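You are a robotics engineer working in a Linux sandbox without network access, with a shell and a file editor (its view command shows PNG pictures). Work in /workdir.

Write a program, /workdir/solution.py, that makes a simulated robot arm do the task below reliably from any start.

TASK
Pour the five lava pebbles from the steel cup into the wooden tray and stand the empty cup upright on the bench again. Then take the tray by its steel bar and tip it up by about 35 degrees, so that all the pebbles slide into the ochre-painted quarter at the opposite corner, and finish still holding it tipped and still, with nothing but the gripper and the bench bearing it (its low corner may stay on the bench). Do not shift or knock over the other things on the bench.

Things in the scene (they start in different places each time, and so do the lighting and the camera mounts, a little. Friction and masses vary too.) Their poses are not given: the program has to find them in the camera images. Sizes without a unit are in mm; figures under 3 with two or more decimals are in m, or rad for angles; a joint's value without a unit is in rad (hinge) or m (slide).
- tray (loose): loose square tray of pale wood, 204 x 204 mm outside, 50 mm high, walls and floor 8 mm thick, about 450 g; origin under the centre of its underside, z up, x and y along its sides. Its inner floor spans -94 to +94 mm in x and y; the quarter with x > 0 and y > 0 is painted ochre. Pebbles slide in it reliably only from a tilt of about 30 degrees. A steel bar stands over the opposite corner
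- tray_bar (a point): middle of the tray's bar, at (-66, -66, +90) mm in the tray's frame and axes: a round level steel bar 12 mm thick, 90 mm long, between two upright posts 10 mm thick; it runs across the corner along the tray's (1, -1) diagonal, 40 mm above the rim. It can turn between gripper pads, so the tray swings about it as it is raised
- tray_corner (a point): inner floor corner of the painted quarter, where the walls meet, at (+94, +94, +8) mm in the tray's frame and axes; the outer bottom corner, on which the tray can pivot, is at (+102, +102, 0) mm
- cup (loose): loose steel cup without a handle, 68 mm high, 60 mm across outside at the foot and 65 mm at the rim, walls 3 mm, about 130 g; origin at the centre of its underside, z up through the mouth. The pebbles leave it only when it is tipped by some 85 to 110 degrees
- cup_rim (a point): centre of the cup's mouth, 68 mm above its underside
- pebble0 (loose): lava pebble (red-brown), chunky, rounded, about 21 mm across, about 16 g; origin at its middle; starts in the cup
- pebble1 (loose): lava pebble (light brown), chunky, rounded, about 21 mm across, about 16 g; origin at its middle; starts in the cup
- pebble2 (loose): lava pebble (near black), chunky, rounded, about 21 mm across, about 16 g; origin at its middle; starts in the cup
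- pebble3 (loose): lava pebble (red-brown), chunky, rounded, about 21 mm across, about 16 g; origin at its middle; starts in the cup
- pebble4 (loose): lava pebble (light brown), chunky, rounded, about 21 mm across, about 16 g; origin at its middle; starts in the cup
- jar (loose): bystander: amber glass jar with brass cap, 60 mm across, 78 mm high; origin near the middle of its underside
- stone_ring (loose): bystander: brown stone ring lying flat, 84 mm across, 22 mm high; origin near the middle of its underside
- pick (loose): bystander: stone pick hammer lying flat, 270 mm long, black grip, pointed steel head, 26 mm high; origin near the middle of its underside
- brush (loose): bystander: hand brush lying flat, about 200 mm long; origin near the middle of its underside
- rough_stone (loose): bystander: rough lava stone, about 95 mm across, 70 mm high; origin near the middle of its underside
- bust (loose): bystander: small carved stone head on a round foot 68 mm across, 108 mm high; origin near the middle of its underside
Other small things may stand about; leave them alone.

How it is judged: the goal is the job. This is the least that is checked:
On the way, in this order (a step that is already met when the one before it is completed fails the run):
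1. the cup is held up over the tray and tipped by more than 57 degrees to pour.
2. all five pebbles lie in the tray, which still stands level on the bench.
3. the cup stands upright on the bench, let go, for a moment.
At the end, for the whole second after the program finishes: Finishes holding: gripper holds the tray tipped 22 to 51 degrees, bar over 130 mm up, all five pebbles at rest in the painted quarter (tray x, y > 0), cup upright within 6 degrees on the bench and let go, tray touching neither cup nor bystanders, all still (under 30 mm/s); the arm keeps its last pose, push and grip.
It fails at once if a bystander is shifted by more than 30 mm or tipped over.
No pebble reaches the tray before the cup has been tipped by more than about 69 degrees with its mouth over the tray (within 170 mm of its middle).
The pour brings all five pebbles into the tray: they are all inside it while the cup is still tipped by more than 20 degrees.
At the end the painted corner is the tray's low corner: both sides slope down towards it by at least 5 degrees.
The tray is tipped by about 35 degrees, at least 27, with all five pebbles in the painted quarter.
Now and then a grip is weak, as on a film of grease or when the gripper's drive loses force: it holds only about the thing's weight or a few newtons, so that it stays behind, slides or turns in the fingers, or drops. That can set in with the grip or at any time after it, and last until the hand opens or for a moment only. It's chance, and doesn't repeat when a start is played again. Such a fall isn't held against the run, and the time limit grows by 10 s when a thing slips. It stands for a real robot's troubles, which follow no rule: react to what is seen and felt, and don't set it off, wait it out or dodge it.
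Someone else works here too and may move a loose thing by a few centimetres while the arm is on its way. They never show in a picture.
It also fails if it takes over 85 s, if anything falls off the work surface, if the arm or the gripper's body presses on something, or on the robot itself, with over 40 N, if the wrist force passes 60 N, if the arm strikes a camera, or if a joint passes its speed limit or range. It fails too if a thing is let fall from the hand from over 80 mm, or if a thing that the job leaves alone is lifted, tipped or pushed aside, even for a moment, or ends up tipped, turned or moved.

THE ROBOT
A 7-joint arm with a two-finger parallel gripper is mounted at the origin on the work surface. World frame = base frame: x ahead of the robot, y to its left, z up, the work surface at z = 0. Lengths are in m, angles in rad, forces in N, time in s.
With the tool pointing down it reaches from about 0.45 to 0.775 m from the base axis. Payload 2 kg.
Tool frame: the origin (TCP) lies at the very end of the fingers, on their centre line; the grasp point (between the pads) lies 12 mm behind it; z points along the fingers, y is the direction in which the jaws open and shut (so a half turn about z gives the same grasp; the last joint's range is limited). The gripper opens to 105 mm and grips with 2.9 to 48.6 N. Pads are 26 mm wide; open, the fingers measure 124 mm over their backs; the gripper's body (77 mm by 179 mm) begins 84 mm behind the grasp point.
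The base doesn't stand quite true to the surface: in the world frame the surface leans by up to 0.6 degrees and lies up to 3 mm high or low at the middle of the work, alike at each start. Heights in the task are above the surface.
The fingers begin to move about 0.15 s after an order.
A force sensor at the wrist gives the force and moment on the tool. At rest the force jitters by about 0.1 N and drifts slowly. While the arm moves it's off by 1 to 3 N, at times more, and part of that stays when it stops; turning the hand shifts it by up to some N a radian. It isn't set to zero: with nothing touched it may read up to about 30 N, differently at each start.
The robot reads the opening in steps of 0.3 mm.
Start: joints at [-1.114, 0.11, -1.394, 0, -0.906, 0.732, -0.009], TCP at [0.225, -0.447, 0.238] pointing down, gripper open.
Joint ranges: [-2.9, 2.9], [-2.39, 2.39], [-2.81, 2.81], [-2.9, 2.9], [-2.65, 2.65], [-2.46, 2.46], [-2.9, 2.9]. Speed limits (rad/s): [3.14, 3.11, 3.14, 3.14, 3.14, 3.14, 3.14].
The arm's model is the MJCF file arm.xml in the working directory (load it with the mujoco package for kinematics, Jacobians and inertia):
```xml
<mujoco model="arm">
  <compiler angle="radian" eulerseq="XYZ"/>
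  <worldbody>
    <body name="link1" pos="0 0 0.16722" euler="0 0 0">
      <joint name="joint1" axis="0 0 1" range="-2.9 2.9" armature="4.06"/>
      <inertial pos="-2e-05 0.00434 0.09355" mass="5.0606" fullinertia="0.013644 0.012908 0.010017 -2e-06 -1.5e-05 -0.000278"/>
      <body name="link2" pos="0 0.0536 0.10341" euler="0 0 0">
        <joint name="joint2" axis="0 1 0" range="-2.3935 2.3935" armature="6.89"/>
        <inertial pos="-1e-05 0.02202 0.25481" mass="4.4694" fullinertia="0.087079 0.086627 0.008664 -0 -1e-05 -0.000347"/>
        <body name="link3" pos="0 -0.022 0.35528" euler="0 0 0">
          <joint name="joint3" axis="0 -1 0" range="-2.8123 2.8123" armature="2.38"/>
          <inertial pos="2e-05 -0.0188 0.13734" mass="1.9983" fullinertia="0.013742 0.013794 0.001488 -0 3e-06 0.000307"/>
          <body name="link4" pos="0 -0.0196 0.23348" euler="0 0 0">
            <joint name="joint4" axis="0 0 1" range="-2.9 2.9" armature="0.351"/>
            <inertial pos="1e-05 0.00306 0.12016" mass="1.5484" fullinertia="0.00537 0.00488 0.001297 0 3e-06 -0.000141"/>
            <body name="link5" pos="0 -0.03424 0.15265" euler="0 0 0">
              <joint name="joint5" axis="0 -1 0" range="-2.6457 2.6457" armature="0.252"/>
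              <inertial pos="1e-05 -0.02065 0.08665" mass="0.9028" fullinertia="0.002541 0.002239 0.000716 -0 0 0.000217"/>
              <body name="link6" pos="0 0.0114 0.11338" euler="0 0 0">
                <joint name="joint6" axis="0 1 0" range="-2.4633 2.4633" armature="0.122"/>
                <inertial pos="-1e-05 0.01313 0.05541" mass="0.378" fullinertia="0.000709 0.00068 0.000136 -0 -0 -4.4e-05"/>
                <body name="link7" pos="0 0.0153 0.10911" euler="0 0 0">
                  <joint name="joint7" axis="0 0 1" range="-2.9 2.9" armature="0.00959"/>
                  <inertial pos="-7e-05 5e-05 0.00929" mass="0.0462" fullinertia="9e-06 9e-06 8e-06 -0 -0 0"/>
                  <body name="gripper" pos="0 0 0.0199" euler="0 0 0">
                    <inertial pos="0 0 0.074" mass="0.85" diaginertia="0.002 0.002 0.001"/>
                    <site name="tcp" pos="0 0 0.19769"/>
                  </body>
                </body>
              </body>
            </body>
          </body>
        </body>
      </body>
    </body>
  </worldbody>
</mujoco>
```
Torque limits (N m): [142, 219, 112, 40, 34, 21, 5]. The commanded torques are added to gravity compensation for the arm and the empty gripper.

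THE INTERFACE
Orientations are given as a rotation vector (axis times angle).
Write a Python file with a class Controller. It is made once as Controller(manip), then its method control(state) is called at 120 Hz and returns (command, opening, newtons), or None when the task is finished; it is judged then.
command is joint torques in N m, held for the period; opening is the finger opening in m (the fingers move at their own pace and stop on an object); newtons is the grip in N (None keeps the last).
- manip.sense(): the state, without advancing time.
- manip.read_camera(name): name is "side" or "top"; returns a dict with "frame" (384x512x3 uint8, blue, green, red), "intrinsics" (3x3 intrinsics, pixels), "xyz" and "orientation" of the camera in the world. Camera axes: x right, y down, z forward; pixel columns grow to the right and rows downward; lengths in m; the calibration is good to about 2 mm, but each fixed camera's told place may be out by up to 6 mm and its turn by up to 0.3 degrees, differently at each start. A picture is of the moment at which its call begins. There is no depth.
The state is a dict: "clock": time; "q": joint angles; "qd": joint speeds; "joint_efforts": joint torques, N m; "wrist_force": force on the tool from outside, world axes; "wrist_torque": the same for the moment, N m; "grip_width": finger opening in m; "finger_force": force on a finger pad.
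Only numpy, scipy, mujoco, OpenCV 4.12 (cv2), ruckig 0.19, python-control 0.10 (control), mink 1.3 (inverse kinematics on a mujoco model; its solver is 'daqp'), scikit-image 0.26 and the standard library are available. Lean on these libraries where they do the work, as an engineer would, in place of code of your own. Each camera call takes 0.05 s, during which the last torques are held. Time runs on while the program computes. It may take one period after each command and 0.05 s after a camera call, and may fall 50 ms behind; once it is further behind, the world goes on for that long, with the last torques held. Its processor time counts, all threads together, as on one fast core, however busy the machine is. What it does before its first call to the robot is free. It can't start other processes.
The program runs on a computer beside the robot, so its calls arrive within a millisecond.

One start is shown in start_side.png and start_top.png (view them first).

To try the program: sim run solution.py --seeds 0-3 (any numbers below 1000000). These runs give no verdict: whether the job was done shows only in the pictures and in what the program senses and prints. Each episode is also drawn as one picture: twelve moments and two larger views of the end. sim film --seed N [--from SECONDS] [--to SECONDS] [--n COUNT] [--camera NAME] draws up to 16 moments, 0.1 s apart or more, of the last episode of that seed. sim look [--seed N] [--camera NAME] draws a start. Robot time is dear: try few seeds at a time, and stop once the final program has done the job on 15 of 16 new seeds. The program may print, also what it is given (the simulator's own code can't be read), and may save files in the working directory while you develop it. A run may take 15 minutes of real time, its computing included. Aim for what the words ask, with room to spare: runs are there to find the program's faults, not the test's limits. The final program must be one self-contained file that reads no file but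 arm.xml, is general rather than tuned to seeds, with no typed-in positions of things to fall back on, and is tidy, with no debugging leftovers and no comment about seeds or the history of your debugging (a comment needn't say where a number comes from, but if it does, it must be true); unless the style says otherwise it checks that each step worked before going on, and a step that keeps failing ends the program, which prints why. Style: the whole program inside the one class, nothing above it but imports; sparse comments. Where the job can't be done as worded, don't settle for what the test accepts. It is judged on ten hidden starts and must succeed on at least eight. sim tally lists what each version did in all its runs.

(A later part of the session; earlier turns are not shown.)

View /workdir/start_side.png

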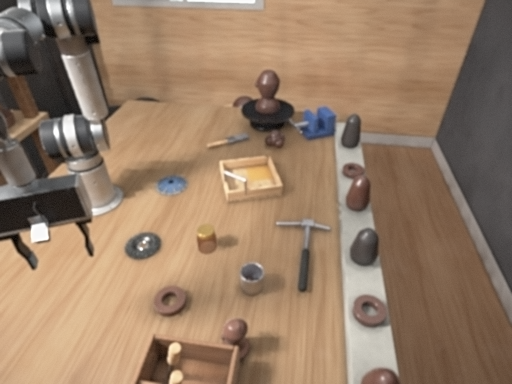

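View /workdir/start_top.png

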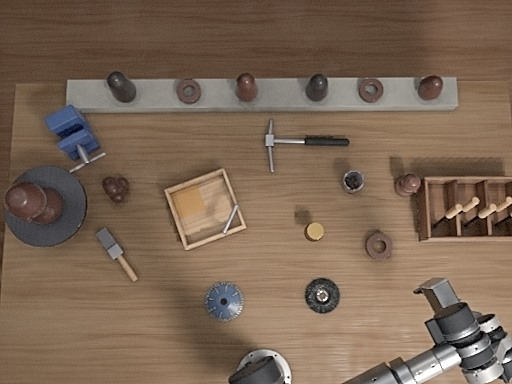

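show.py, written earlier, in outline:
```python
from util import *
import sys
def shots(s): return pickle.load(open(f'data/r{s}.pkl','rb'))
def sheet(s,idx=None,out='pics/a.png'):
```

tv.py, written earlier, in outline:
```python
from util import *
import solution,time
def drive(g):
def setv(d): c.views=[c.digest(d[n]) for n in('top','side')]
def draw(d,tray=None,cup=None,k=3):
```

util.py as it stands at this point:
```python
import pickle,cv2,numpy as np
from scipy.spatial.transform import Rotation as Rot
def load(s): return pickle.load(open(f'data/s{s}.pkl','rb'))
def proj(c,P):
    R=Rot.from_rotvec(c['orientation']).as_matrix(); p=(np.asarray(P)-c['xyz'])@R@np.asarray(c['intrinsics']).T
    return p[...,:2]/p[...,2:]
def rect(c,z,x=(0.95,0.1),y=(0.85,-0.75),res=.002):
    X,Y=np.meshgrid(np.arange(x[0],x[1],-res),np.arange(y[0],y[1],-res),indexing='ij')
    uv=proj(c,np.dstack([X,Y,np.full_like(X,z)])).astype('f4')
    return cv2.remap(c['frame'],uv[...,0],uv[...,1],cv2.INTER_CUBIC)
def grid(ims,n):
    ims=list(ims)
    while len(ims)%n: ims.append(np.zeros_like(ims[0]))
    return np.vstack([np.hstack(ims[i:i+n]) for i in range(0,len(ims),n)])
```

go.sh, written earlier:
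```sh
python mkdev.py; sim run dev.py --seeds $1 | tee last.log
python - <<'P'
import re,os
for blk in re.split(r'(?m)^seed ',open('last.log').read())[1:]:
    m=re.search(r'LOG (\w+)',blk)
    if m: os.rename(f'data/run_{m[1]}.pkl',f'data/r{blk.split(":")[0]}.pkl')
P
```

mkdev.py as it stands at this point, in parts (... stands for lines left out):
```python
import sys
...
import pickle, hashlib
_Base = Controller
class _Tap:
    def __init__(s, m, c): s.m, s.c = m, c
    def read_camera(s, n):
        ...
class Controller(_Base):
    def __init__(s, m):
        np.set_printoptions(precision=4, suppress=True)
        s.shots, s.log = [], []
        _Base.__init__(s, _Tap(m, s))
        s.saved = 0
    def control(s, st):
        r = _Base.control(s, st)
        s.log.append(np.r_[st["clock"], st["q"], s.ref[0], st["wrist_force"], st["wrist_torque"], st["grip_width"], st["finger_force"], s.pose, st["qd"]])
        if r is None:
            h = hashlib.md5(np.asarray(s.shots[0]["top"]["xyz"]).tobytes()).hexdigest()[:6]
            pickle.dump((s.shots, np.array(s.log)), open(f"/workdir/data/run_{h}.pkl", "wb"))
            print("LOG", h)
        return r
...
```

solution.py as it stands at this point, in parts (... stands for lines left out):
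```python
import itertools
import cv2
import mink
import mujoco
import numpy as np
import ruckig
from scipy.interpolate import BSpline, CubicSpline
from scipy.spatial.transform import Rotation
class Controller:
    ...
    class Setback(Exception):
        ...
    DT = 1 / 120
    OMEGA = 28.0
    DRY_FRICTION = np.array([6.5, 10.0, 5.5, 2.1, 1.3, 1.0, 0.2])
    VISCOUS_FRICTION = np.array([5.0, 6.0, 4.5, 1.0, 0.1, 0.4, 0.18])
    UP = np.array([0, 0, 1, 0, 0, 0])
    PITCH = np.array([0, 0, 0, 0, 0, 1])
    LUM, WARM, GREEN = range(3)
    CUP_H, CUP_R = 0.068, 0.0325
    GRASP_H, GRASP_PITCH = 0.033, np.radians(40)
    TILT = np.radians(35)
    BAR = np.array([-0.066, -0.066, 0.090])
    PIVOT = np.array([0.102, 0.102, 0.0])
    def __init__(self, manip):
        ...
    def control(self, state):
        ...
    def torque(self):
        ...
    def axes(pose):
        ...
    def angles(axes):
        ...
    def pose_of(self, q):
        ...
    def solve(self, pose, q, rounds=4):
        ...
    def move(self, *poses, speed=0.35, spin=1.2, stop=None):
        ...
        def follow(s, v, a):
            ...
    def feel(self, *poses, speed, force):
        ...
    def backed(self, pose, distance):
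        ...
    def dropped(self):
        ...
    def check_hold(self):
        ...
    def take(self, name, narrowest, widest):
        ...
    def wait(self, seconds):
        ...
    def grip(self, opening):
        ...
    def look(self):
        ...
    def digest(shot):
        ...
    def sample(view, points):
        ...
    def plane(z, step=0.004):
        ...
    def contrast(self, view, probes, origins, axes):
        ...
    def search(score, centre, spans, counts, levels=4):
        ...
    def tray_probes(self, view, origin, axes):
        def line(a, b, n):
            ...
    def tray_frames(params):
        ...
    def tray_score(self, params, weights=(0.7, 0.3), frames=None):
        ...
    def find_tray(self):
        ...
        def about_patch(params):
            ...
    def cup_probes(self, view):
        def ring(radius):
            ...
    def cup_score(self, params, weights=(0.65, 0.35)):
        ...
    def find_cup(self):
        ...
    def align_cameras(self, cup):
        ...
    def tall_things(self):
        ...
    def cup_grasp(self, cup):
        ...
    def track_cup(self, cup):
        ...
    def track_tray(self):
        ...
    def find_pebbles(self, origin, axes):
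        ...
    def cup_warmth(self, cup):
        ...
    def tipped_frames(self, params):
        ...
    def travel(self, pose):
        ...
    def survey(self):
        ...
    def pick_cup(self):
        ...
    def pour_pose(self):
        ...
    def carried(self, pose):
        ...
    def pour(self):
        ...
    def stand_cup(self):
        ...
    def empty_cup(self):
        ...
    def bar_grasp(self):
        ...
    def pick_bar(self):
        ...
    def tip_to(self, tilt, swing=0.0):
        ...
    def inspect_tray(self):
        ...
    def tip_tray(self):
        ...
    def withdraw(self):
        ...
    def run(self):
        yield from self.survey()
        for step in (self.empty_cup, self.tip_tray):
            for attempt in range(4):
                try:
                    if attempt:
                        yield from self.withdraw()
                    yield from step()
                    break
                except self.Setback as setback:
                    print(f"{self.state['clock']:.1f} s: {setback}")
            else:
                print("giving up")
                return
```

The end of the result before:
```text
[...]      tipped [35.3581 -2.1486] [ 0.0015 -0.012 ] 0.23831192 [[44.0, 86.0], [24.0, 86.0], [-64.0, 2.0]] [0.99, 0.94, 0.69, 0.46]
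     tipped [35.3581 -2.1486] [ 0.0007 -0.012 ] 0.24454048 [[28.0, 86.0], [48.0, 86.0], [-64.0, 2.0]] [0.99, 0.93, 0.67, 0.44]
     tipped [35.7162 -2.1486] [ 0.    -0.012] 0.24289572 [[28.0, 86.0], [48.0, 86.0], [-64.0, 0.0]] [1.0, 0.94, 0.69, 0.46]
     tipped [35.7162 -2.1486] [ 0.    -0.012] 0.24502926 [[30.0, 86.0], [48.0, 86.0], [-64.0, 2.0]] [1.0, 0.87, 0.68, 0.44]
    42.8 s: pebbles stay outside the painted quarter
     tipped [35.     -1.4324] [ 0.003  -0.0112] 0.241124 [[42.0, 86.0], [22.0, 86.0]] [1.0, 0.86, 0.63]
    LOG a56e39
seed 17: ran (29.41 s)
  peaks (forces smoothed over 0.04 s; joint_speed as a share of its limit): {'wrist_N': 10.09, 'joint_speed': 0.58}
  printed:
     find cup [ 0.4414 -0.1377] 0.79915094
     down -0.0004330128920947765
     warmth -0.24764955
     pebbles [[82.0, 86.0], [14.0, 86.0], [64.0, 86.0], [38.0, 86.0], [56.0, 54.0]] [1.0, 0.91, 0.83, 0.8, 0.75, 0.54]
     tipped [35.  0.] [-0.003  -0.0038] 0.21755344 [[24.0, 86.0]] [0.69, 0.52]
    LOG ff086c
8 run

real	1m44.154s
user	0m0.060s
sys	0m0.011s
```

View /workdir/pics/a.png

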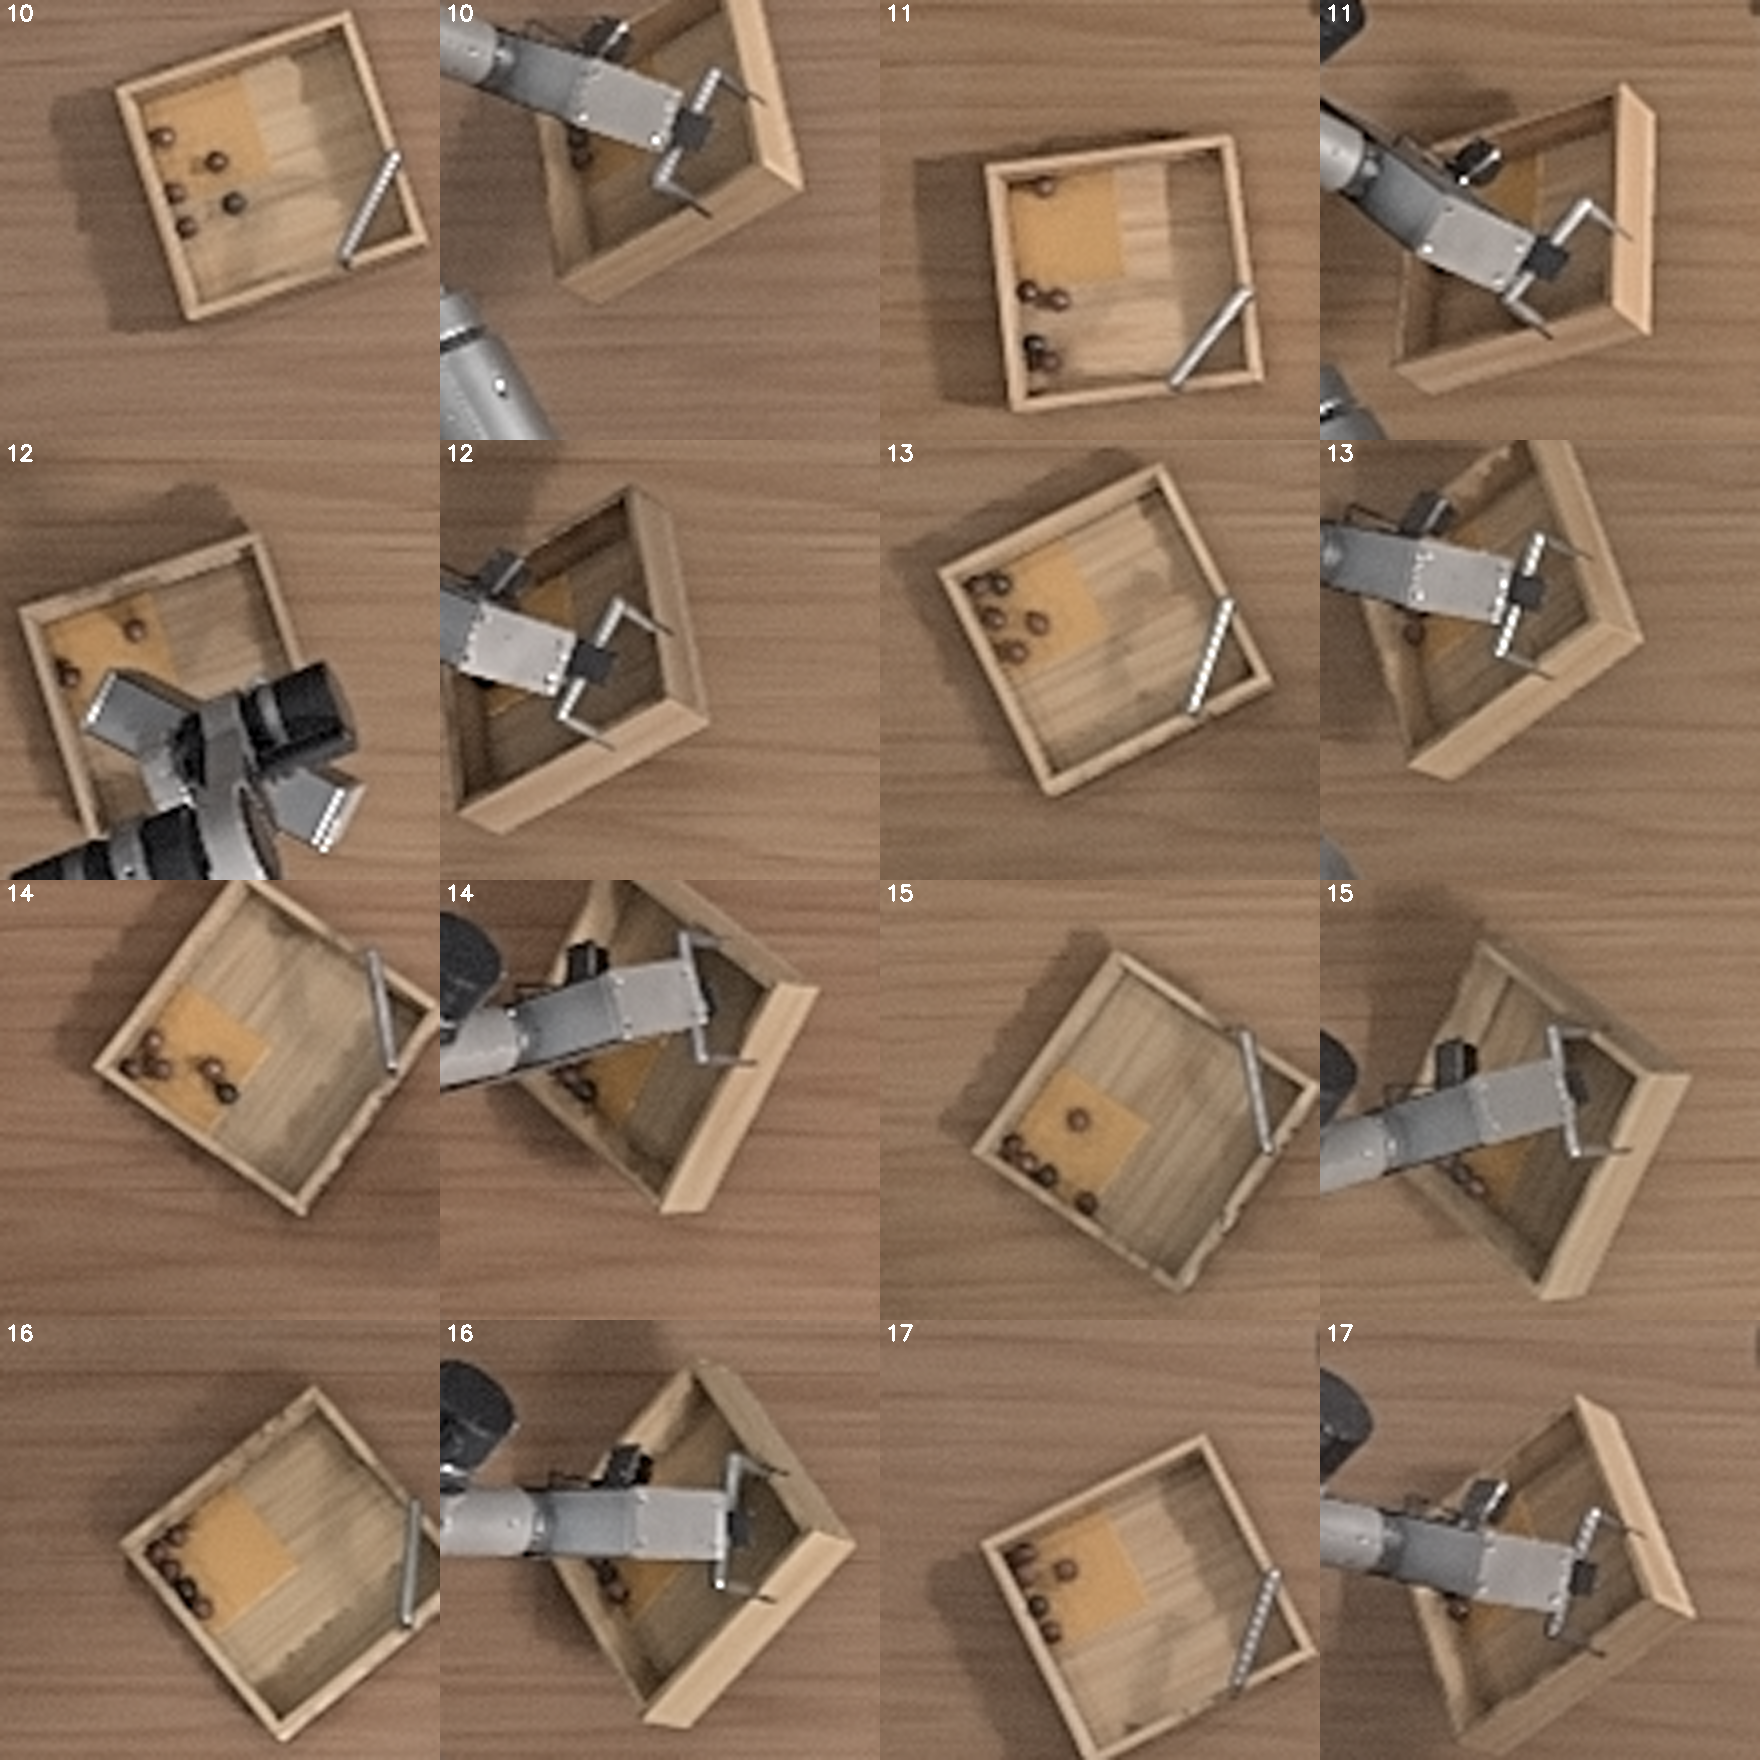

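```bash
cd /workdir; cat > t3.py <<'E'
from show import *
import sys
for s in range(int(sys.argv[1]),int(sys.argv[2])+1):
    S,L=shots(s); on=L[:,22]>5; e=np.flatnonzero(np.diff(np.r_[0,on,0])); out=[]
    for a,b in e.reshape(-1,2):
        if b-a>30: out.append('t %.1f-%.1f w %.1f..%.1f f>=%.0f'%(L[a,0],L[b-1,0],1e3*L[a+12:b-6,21].min(),1e3*L[a+12:b-6,21].max(),L[a+12:b-6,22].min()))
    print(s,' | '.join(out))
E
python t3.py 0 17; python -c "
from show import *
plot(14,4,21); sheet(14)"
```

View /workdir/pics/b.png

View /workdir/pics/a.png

```text
0 t 5.2-21.7 w 62.2..62.4 f>=40 | t 28.4-32.3 w 11.2..11.2 f>=40
1 t 4.9-22.6 w 63.8..63.8 f>=40 | t 29.2-33.2 w 11.2..11.2 f>=40
2 t 5.7-18.4 w 63.3..63.3 f>=39 | t 25.0-28.6 w 11.2..11.2 f>=40
3 t 5.7-19.0 w 61.6..61.9 f>=39 | t 25.2-28.8 w 11.2..11.2 f>=40
4 t 5.8-18.4 w 61.3..61.3 f>=40 | t 24.8-28.4 w 11.2..11.2 f>=40
5 t 6.3-18.2 w 61.0..61.3 f>=32 | t 24.9-28.4 w 11.2..11.2 f>=40
6 t 6.1-18.0 w 63.6..63.6 f>=39 | t 24.5-28.0 w 11.2..11.2 f>=40
7 t 5.7-19.2 w 63.3..63.8 f>=12 | t 25.6-29.2 w 11.2..11.2 f>=40
8 t 5.8-18.7 w 61.6..62.2 f>=39 | t 25.0-28.6 w 11.2..11.2 f>=40
9 t 6.1-17.9 w 62.2..62.4 f>=40 | t 24.2-27.7 w 11.2..11.2 f>=40
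10 t 5.7-17.9 w 63.3..63.3 f>=39 | t 25.2-28.6 w 11.2..11.2 f>=40
11 t 5.6-17.6 w 61.3..61.6 f>=39 | t 25.4-28.8 w 11.2..11.2 f>=40
12 t 5.6-18.5 w 61.6..61.9 f>=39 | t 25.8-33.3 w 11.2..11.2 f>=40
13 t 5.6-18.4 w 61.6..61.9 f>=39 | t 25.3-28.7 w 11.2..11.2 f>=40
14 t 5.6-17.9 w 61.0..63.3 f>=9 | t 24.3-27.7 w 11.2..11.2 f>=40
15 t 5.5-18.1 w 61.0..61.6 f>=10 | t 24.5-27.9 w 11.2..11.2 f>=38
16 t 5.5-17.6 w 61.3..61.6 f>=39 | t 24.3-45.4 w 11.2..11.2 f>=40 | t 53.5-57.0 w 11.2..11.2 f>=40
17 t 5.5-17.6 w 61.3..61.3 f>=40 | t 24.7-28.1 w 11.2..11.2 f>=40
```

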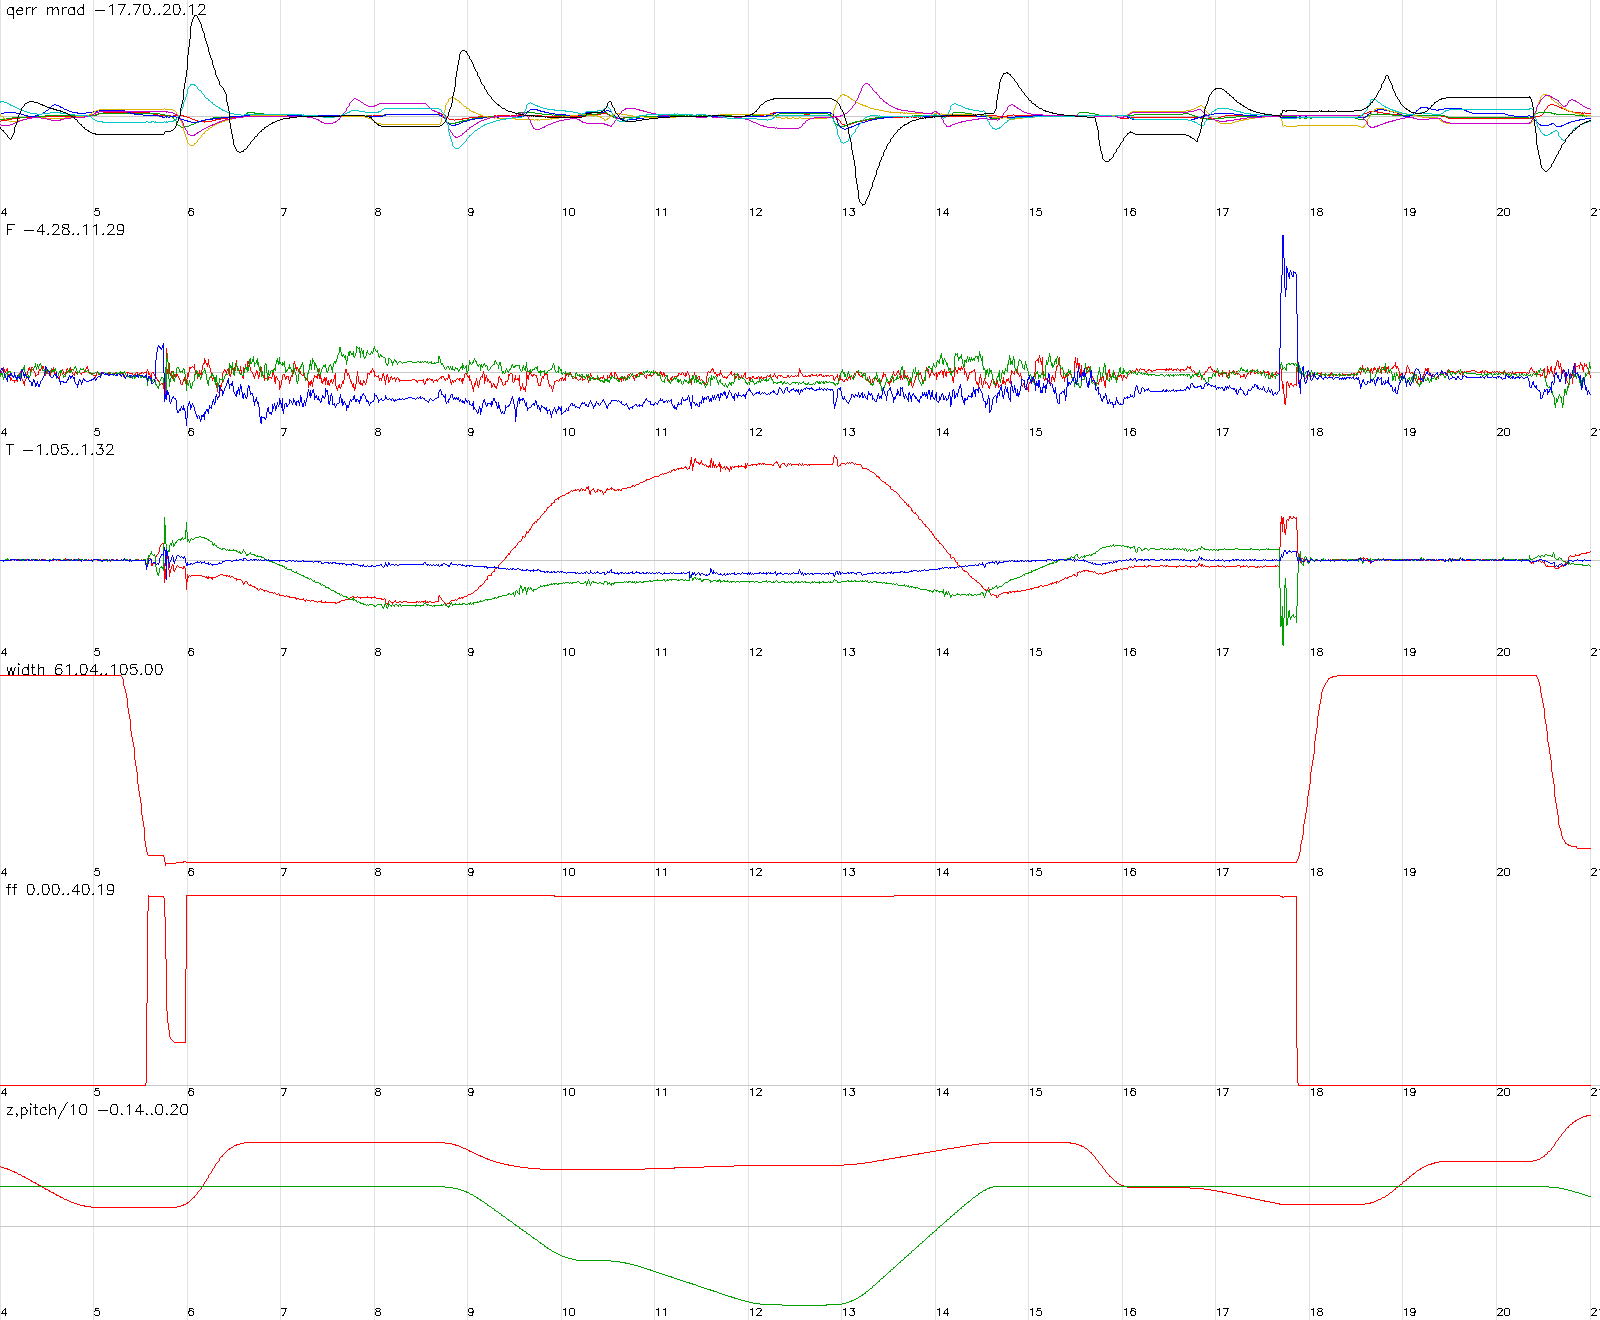

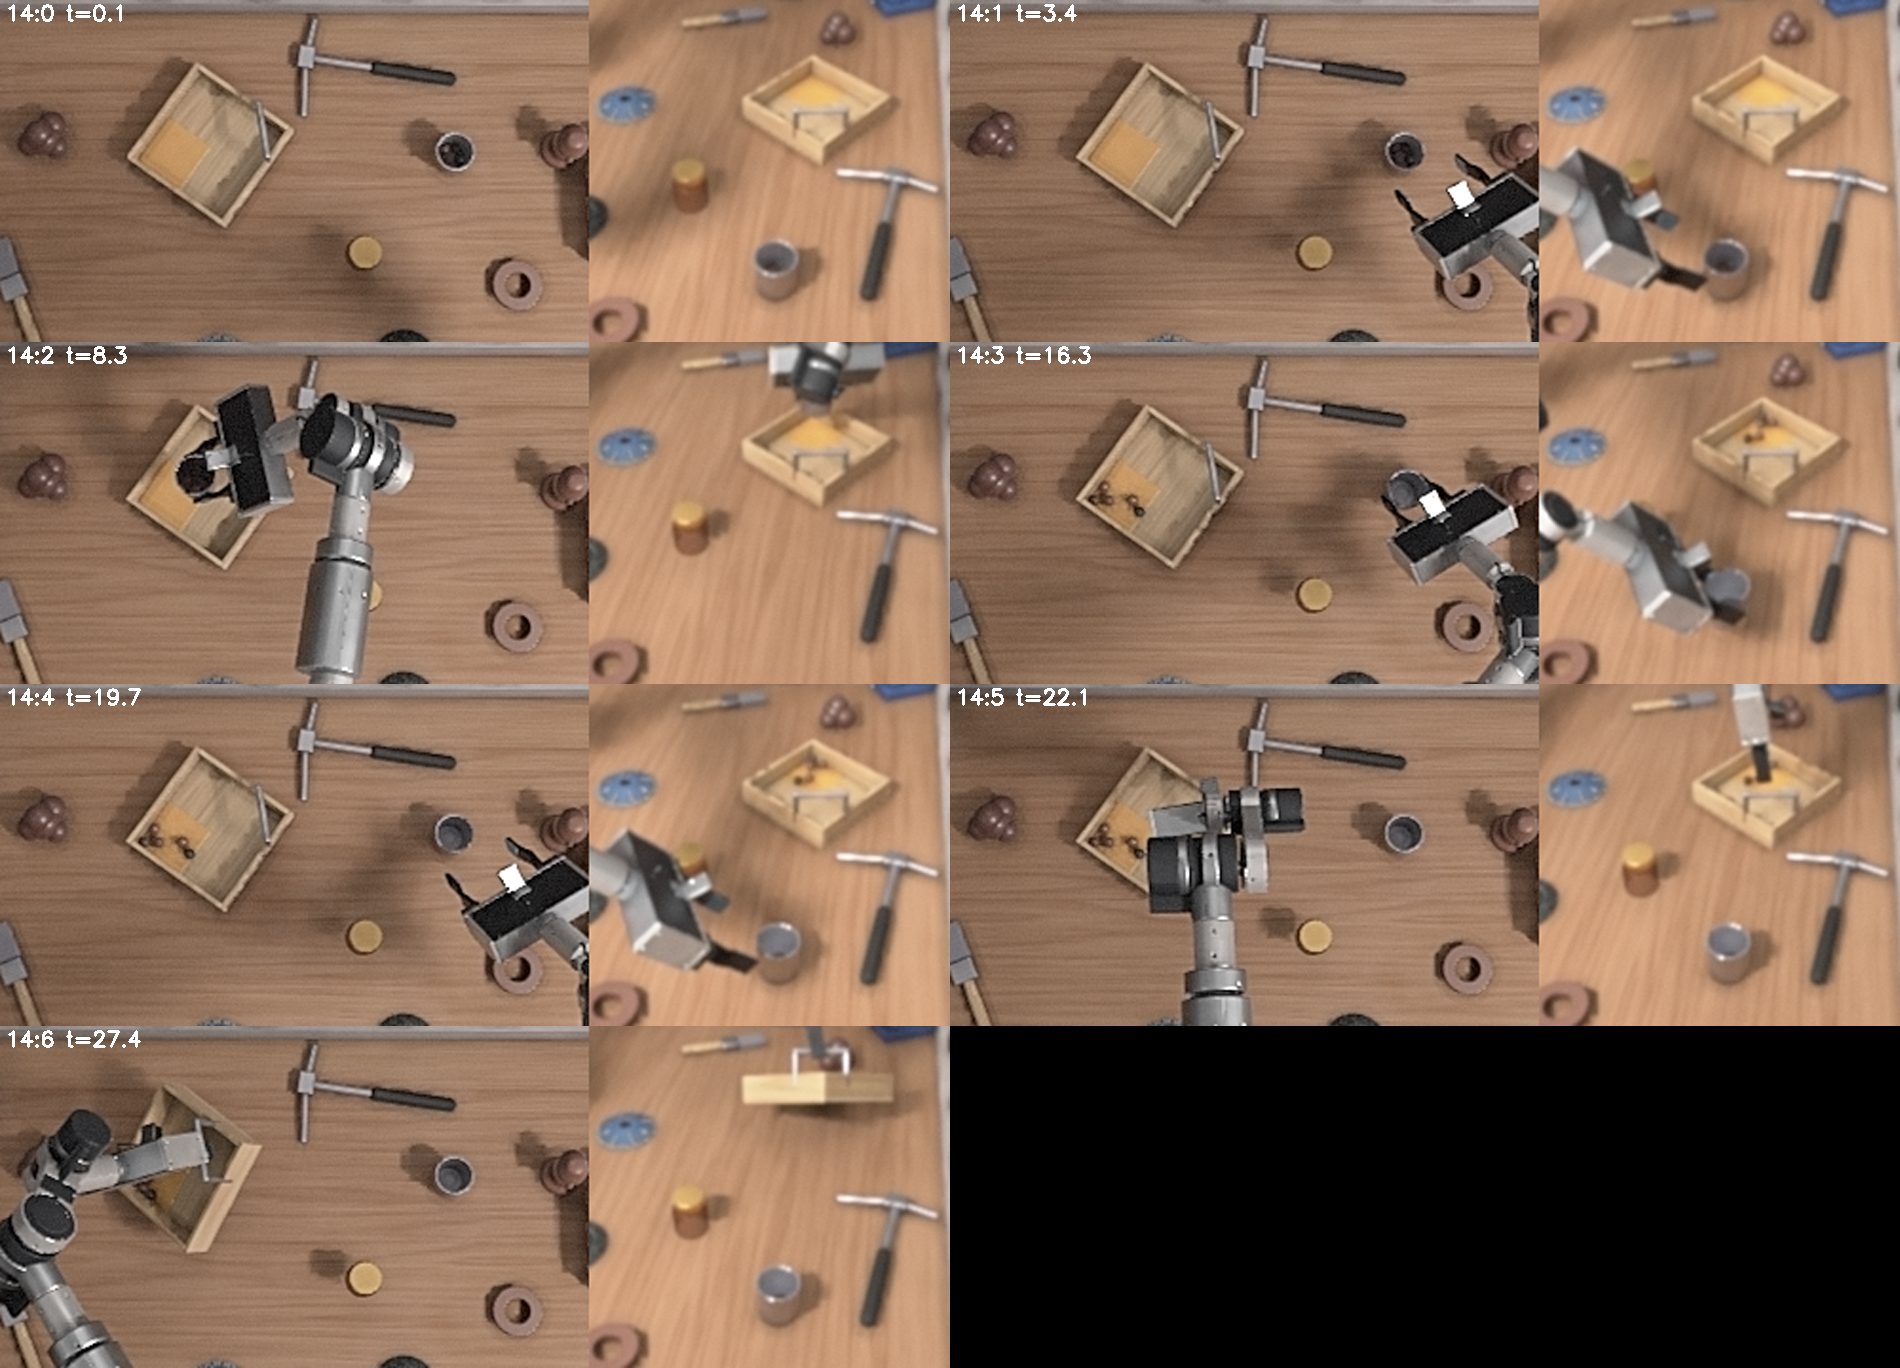

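```bash
cd /workdir; cat > t4.py <<'E'
from show import *
import re
np.set_printoptions(precision=1,suppress=True)
for blk in re.split(r'(?m)^seed ',open('last.log').read())[1:]:
    if 'LOG' not in blk: continue
    s=int(blk.split(':')[0]); S,L=shots(s); st=S[3]['pose']; f=lambda t:np.array(t.split(),float)
    cups=[f(m) for m in re.findall(r'track cup \[(.*?)\]',blk)]; jaw=np.array([-np.sin(st[3]),np.cos(st[3])])
    yaw=f(re.findall(r'track tray \[(.*?)\]',blk)[-1])[2]; dg=np.array([np.cos(yaw+.785),np.sin(yaw+.785)]); d=f(re.findall(r'tipped \[.*?\] \[(.*?)\]',blk)[0])
    e=(cups[-1]-st[:2]); k=L[:,22]>.5; weak=L[k&(L[:,22]<30)][:,0]
    print(s,'cup shift',1e3*e,'along jaw %.1f'%(1e3*e@jaw),'cos %.2f'%(jaw@dg),'bar %.1f'%(1e3*d@dg),'weak at',np.unique(weak.round(1)))
S,L=shots(7); k=(L[:,22]>.5)&(L[:,22]<30); print(np.unique(L[k,0].round(1)))
E
python t4.py
```

```text
10 cup shift [-2.5  3.5] along jaw 4.2 cos 0.31 bar -7.8 weak at [ 5.6 17.9 18.  25.2]
11 cup shift [-1.5  1. ] along jaw 1.7 cos 0.29 bar -9.2 weak at [ 5.6 17.6 25.3 25.4]
12 cup shift [-2.5  3. ] along jaw 3.9 cos 0.55 bar -3.7 weak at [ 5.6 18.5 25.8]
13 cup shift [1.  0.5] along jaw 0.0 cos 0.71 bar -0.7 weak at [ 5.6 18.4 25.3]
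14 cup shift [4.5 1. ] along jaw -1.4 cos 0.93 bar -5.6 weak at [ 5.6  5.8  5.9  6.  17.9 24.3]
15 cup shift [ 2. -1.] along jaw -1.7 cos 0.96 bar -6.9 weak at [ 5.5  5.7  5.8  5.9 18.1 24.5]
16 cup shift [ 4.  -4.5] along jaw -5.9 cos 0.78 bar -11.7 weak at [ 5.5  5.6 17.6 24.3 45.4 53.4 53.5]
17 cup shift [-1.  3.] along jaw 3.2 cos 0.72 bar -4.5 weak at [ 5.5 17.6 24.7]
[ 5.7  5.9  6.   6.1 19.2 25.6 25.7]
```

```bash
cd /workdir; python - <<'E'
from show import *
np.set_printoptions(precision=1,suppress=True,linewidth=200)
for s in(7,14,15,5):
    S,L=shots(s); a=np.flatnonzero(L[:,22]>20)[0]; M=L[a-3:a+66:3]
    print(s,'t',M[0,0]);print(' f',M[:,22]);print(' w',1e3*M[:,21]);print(' z',1e3*M[:,25]); print(' Fz',M[:,17]-L[a-30,17])
E
```

```text
7 t 5.6917
 f [ 0.  38.6 39.9 39.9 39.8 39.9 39.9 39.9 39.9 29.9 16.2 13.2 12.2 12.  11.8 11.8 39.9 39.9 39.9 39.9 39.9 39.9 39.9]
 w [67.5 63.6 63.6 63.6 63.6 63.6 63.6 63.6 63.6 63.6 63.8 63.8 63.8 63.8 63.8 63.8 63.3 63.3 63.3 63.3 63.3 63.3 63.3]
 z [33.  33.  33.  33.  33.  33.  33.  33.  33.  33.  33.  33.  33.1 33.4 34.  35.  36.4 38.4 41.  44.2 48.  52.5 57.6]
 Fz [-0.1 -0.9 -1.1  0.   2.1  1.5  1.5  1.5  1.4 -0.9 -1.1 -0.6 -0.6 -1.9 -3.  -3.1 -4.  -4.  -3.9 -3.7 -3.7 -3.7 -3.5]
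14 t 5.55
 f [ 0.  33.5 39.9 39.9 39.9 39.8 39.8 39.8 39.8 21.7 12.3 10.   9.3  9.   9.   8.9  8.9  8.9 40.  40.  40.  40.  40. ]
 w [67.5 63.6 63.3 63.3 63.3 63.3 63.3 63.3 63.3 61.3 61.3 61.3 61.3 61.3 61.6 61.6 61.6 61.9 61.6 61.6 61.6 61.6 61.6]
 z [33.  33.  33.  33.  33.  33.  33.  33.  33.  33.  33.  33.  33.2 33.5 34.1 35.1 36.5 38.4 40.8 43.8 47.4 51.5 56.1]
 Fz [-0.1 -0.5 -0.1 -0.7 -0.5  1.6  2.4  2.2  2.6 -1.3 -1.4 -2.3 -1.7 -1.9 -3.1 -2.7 -2.8 -2.8 -2.9 -2.1 -2.6 -2.6 -3.3]
15 t 5.5083
 f [ 0.  40.2 39.8 39.8 39.8 39.8 39.8 39.8 40.3 17.3 11.7 10.2  9.8  9.6  9.5 40.2 40.  40.  40.  40.  40.  40.  40. ]
 w [64.7 61.3 61.3 61.3 61.3 61.3 61.3 61.3 61.  61.3 61.3 61.6 61.6 61.6 61.6 61.3 61.3 61.3 61.3 61.3 61.3 61.3 61.3]
 z [33.  33.  33.  33.  33.  33.  33.  33.  33.  33.  33.  33.1 33.4 33.9 34.7 36.  37.7 40.  42.8 46.1 50.1 54.5 59.4]
 Fz [ 0.  -0.1  0.6  0.1 -0.1  0.1  0.1  2.6 -1.6 -1.1 -0.6 -0.9 -1.8 -2.4 -3.1 -4.8 -3.8 -3.8 -4.  -4.  -3.8 -3.2 -3.2]
5 t 6.25
 f [ 0.  40.1 39.8 39.8 39.8 39.8 39.7 39.7 39.7 35.6 33.2 32.4 32.1 32.  32.  32.  31.9 31.9 31.9 31.9 31.9 31.9 31.9]
 w [64.7 61.3 61.3 61.3 61.3 61.3 61.3 61.3 61.3 61.  61.3 61.3 61.3 61.3 61.3 61.3 61.3 61.3 61.3 61.3 61.3 61.3 61.3]
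 z [33.  33.  33.  33.  33.  33.  33.  33.  33.  33.  33.  33.2 33.6 34.3 35.4 37.  39.2 42.  45.4 49.5 54.1 59.5 65.4]
 Fz [-0.2 -0.9 -0.6  1.   1.   1.1  1.2  1.4  1.5 -2.3 -2.2 -1.7 -2.2 -3.1 -3.3 -3.3 -3.2 -3.1 -2.5 -2.4 -2.9 -3.6 -3.3]
```

```bash
cd /workdir; python - <<'E'
from show import *
for s in range(18):
    S,L=shots(s); on=L[:,22]>5; e=np.flatnonzero(np.diff(np.r_[0,on,0]))
    for a,b in e.reshape(-1,2):
        if b-a>30:
            M=L[a+12:b-8]; k=M[:,22]<38.8
            if k.any(): print(s,'grasp at %.2f'%L[a,0],'sag %.2f-%.2f'%(M[k,0][0],M[k,0][-1]),k.sum(),M[k,22].min().round(1))
plot(5,5,20)
E
sim tally
```

View /workdir/pics/b.png

```text
5 grasp at 6.28 sag 6.47-9.82 391 31.9
7 grasp at 5.72 sag 5.92-6.07 19 11.8
14 grasp at 5.58 sag 5.77-5.98 27 8.9
15 grasp at 5.53 sag 5.72-5.88 20 9.5
15 grasp at 24.53 sag 26.77-27.36 71 37.6
version 1, cap.py: 28 runs, on seeds 0-23; peak wrist force 0 N, highest fall 0 mm, largest shift of a thing to be left alone 0 mm
version 2, dev.py: 2 runs, on seeds 0-1; peak wrist force 6 N, highest fall 54 mm, largest shift of a thing to be left alone 0 mm
version 3, dev.py: 8 runs, on seeds 2-9; peak wrist force 26 N, highest fall 52 mm, largest shift of a thing to be left alone 0 mm
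version 4, dev.py: 8 runs, on seeds 10-17; peak wrist force 17 N, highest fall 55 mm, largest shift of a thing to be left alone 0 mm
The program as it stands hasn't run.
```

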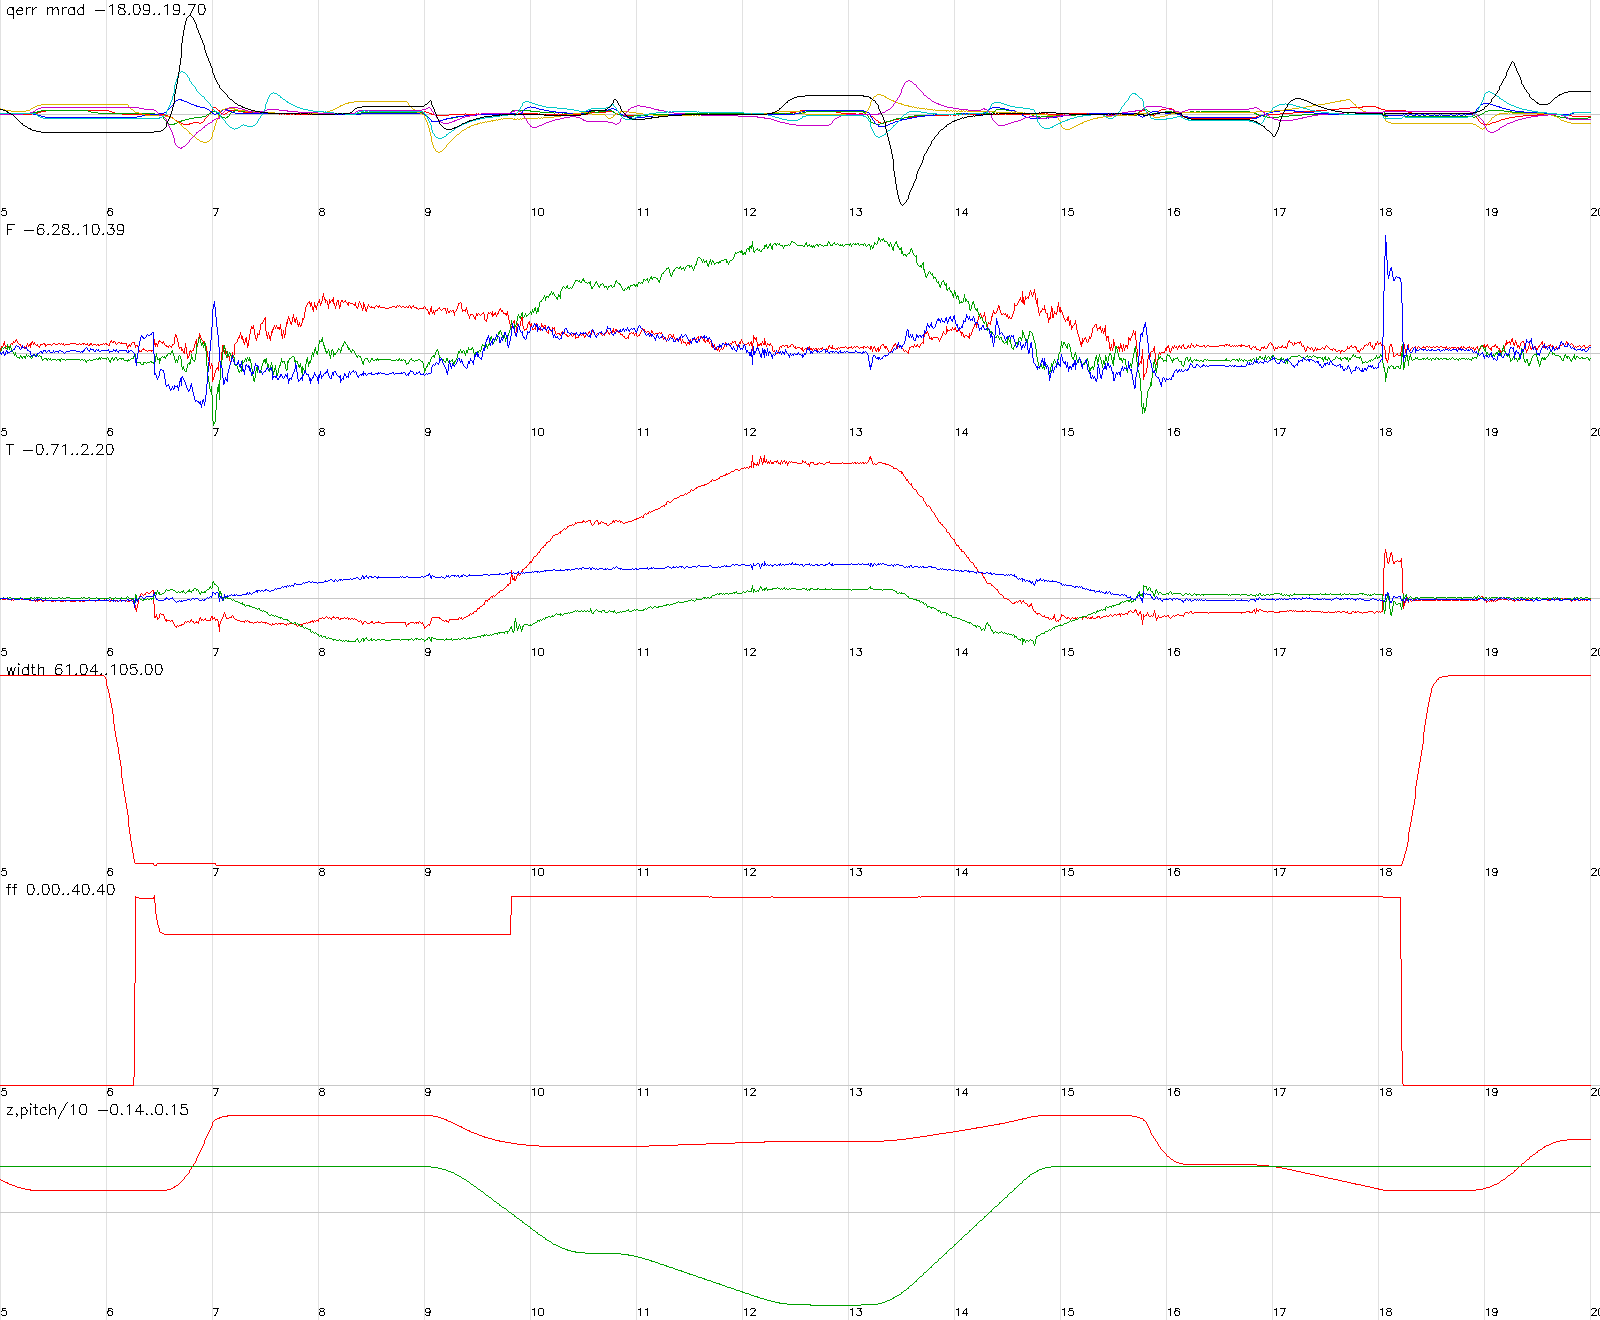

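```bash
cd /workdir; python - <<'E'
from show import *
from tv import *
for s in range(10,18):
    S,L=shots(s); out=[]
    for t0 in (4.5,22):
        a=np.flatnonzero((L[:,22]>20)&(L[:,0]>t0))[0]; ref=L[a-45:a-35,15:21].mean(0); M=L[a-30:a+1]; A=c.axes(L[a,23:29])
        T=(M[:,18:21]-ref[3:])@A[:,0]; i=np.flatnonzero(abs(T)>.06); i=i[0] if len(i) else -1
        out.append('%+.1f'%(np.sign(T[i])*1e3*(M[i,21]-L[a+10,21])/2))
    print(s,'cup, bar offset',out)
E
```

```text
10 cup, bar offset ['+6.4', '+0.3']
11 cup, bar offset ['+2.9', '-6.7']
12 cup, bar offset ['+3.6', '-1.0']
13 cup, bar offset ['+1.4', '+0.3']
14 cup, bar offset ['+0.7', '-0.3']
15 cup, bar offset ['+0.3', '-0.3']
16 cup, bar offset ['-2.9', '-6.0']
17 cup, bar offset ['+3.1', '-1.0']
```

```bash
cd /workdir; python - <<'E'
s=open('mkdev.py').read()
s=s.replace('''        s.log.append(''','''        if s.fault is None and s.shots:
            import json, os
            h = hashlib.md5(np.asarray(s.shots[0]["top"]["xyz"]).tobytes()).hexdigest()[:6]
            s.fault = json.load(open("/workdir/faults.json")).get(h, 0)
        if s.fault and r is not None:
            name, delay, mode = s.fault
            if s.t0 is None and s.held and s.held[0] == name: s.t0 = st["clock"]
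            if s.t0 is not None and 0 < st["clock"] - s.t0 - delay < (0.35 if mode == "drop" else 99):
                if mode == "drop": r = (r[0], (0.07 if name == "cup" else 0.02), r[2])
                elif s.opening > 0.01: s.fault = 0
                else: r = (r[0], r[1], mode)
            elif mode == "drop" and s.t0 is not None and st["clock"] - s.t0 - delay > 0.35: s.fault = 0
        s.log.append(''').replace("s.saved = 0","s.fault = s.t0 = None")
open('mkdev.py','w').write(s)
E
cat > setf.py <<'E'
import sys,json,hashlib,numpy as np
from util import load
F=eval(sys.argv[1])
json.dump({hashlib.md5(np.asarray(load(s)['top']['xyz']).tobytes()).hexdigest()[:6]:v for s,v in F.items()},open('faults.json','w'))
E
python setf.py "{18:('cup',.9,'drop'),19:('cup',1.4,'drop'),20:('cup',2.4,'drop'),21:('cup',3.7,'drop'),22:('cup',5.6,'drop'),23:('cup',9.0,'drop')}"
cp solution.py keep.py; sed -i 's/for attempt in range(4):/for attempt in range(2):/; s/^                        yield from self.withdraw()/                        yield from self.withdraw(); return/' solution.py; sh go.sh 18-23 | grep -v "track\|drawn"; cp keep.py solution.py
cat > t5.py <<'E'
from show import *
import sys
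ims=[]
for s in sys.argv[1:]:
    d=shots(s)[0][-1]
    im=np.hstack([d['top']['frame'][130:270,130:400],d['side']['frame'][140:280,170:330]]); im=cv2.resize(im,None,fx=2.2,fy=2.2,interpolation=cv2.INTER_CUBIC)
    cv2.putText(im,f"{s}",(5,20),0,.7,(255,255,255),2); ims.append(im)
cv2.imwrite('pics/a.png',grid(ims,2))
E
python t5.py 18 19 20 21 22 23
```

View /workdir/pics/a.png

```text
seed 18: ran (13.57 s)
  peaks (forces smoothed over 0.04 s; joint_speed as a share of its limit): {'wrist_N': 3.46, 'joint_speed': 0.45}; upsets: ['tray was moved 35 mm at 7.1 s']
  printed:
     find cup [ 0.4884 -0.1421] 0.8319508
    7.6 s: the cup slipped out of the fingers
    LOG a10482
seed 19: ran (13.84 s)
  peaks (forces smoothed over 0.04 s; joint_speed as a share of its limit): {'wrist_N': 3.33, 'joint_speed': 0.46}
  printed:
     find cup [ 0.5819 -0.2894] 0.8652496
    7.9 s: the cup slipped out of the fingers
    LOG 782b9a
seed 20: ran (15.39 s)
  peaks (forces smoothed over 0.04 s; joint_speed as a share of its limit): {'wrist_N': 3.11, 'joint_speed': 0.49}; upsets: ['tray was moved 26 mm at 7.0 s']
  printed:
     find cup [ 0.4503 -0.1921] 0.7889191
    9.3 s: the cup slipped out of the fingers
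    LOG cdf94a
seed 21: ran (16.21 s)
  peaks (forces smoothed over 0.04 s; joint_speed as a share of its limit): {'wrist_N': 3.02, 'joint_speed': 0.49}
  printed:
     find cup [ 0.5744 -0.2955] 0.87319416
    10.2 s: the cup slipped out of the fingers
    LOG c202ea
seed 22: ran (18.77 s)
  peaks (forces smoothed over 0.04 s; joint_speed as a share of its limit): {'wrist_N': 3.17, 'joint_speed': 0.46}
  printed:
     find cup [ 0.45  -0.111] 0.82768184
    12.6 s: the cup slipped out of the fingers
    LOG 3d8ca2
seed 23: ran (20.9 s)
  peaks (forces smoothed over 0.04 s; joint_speed as a share of its limit): {'wrist_N': 3.08, 'joint_speed': 0.52}; upsets: ['tray was moved 27 mm at 7.0 s']
  printed:
     find cup [ 0.5965 -0.3111] 0.8546055
    15.3 s: the cup slipped out of the fingers
    LOG 71bf39
6 run
```

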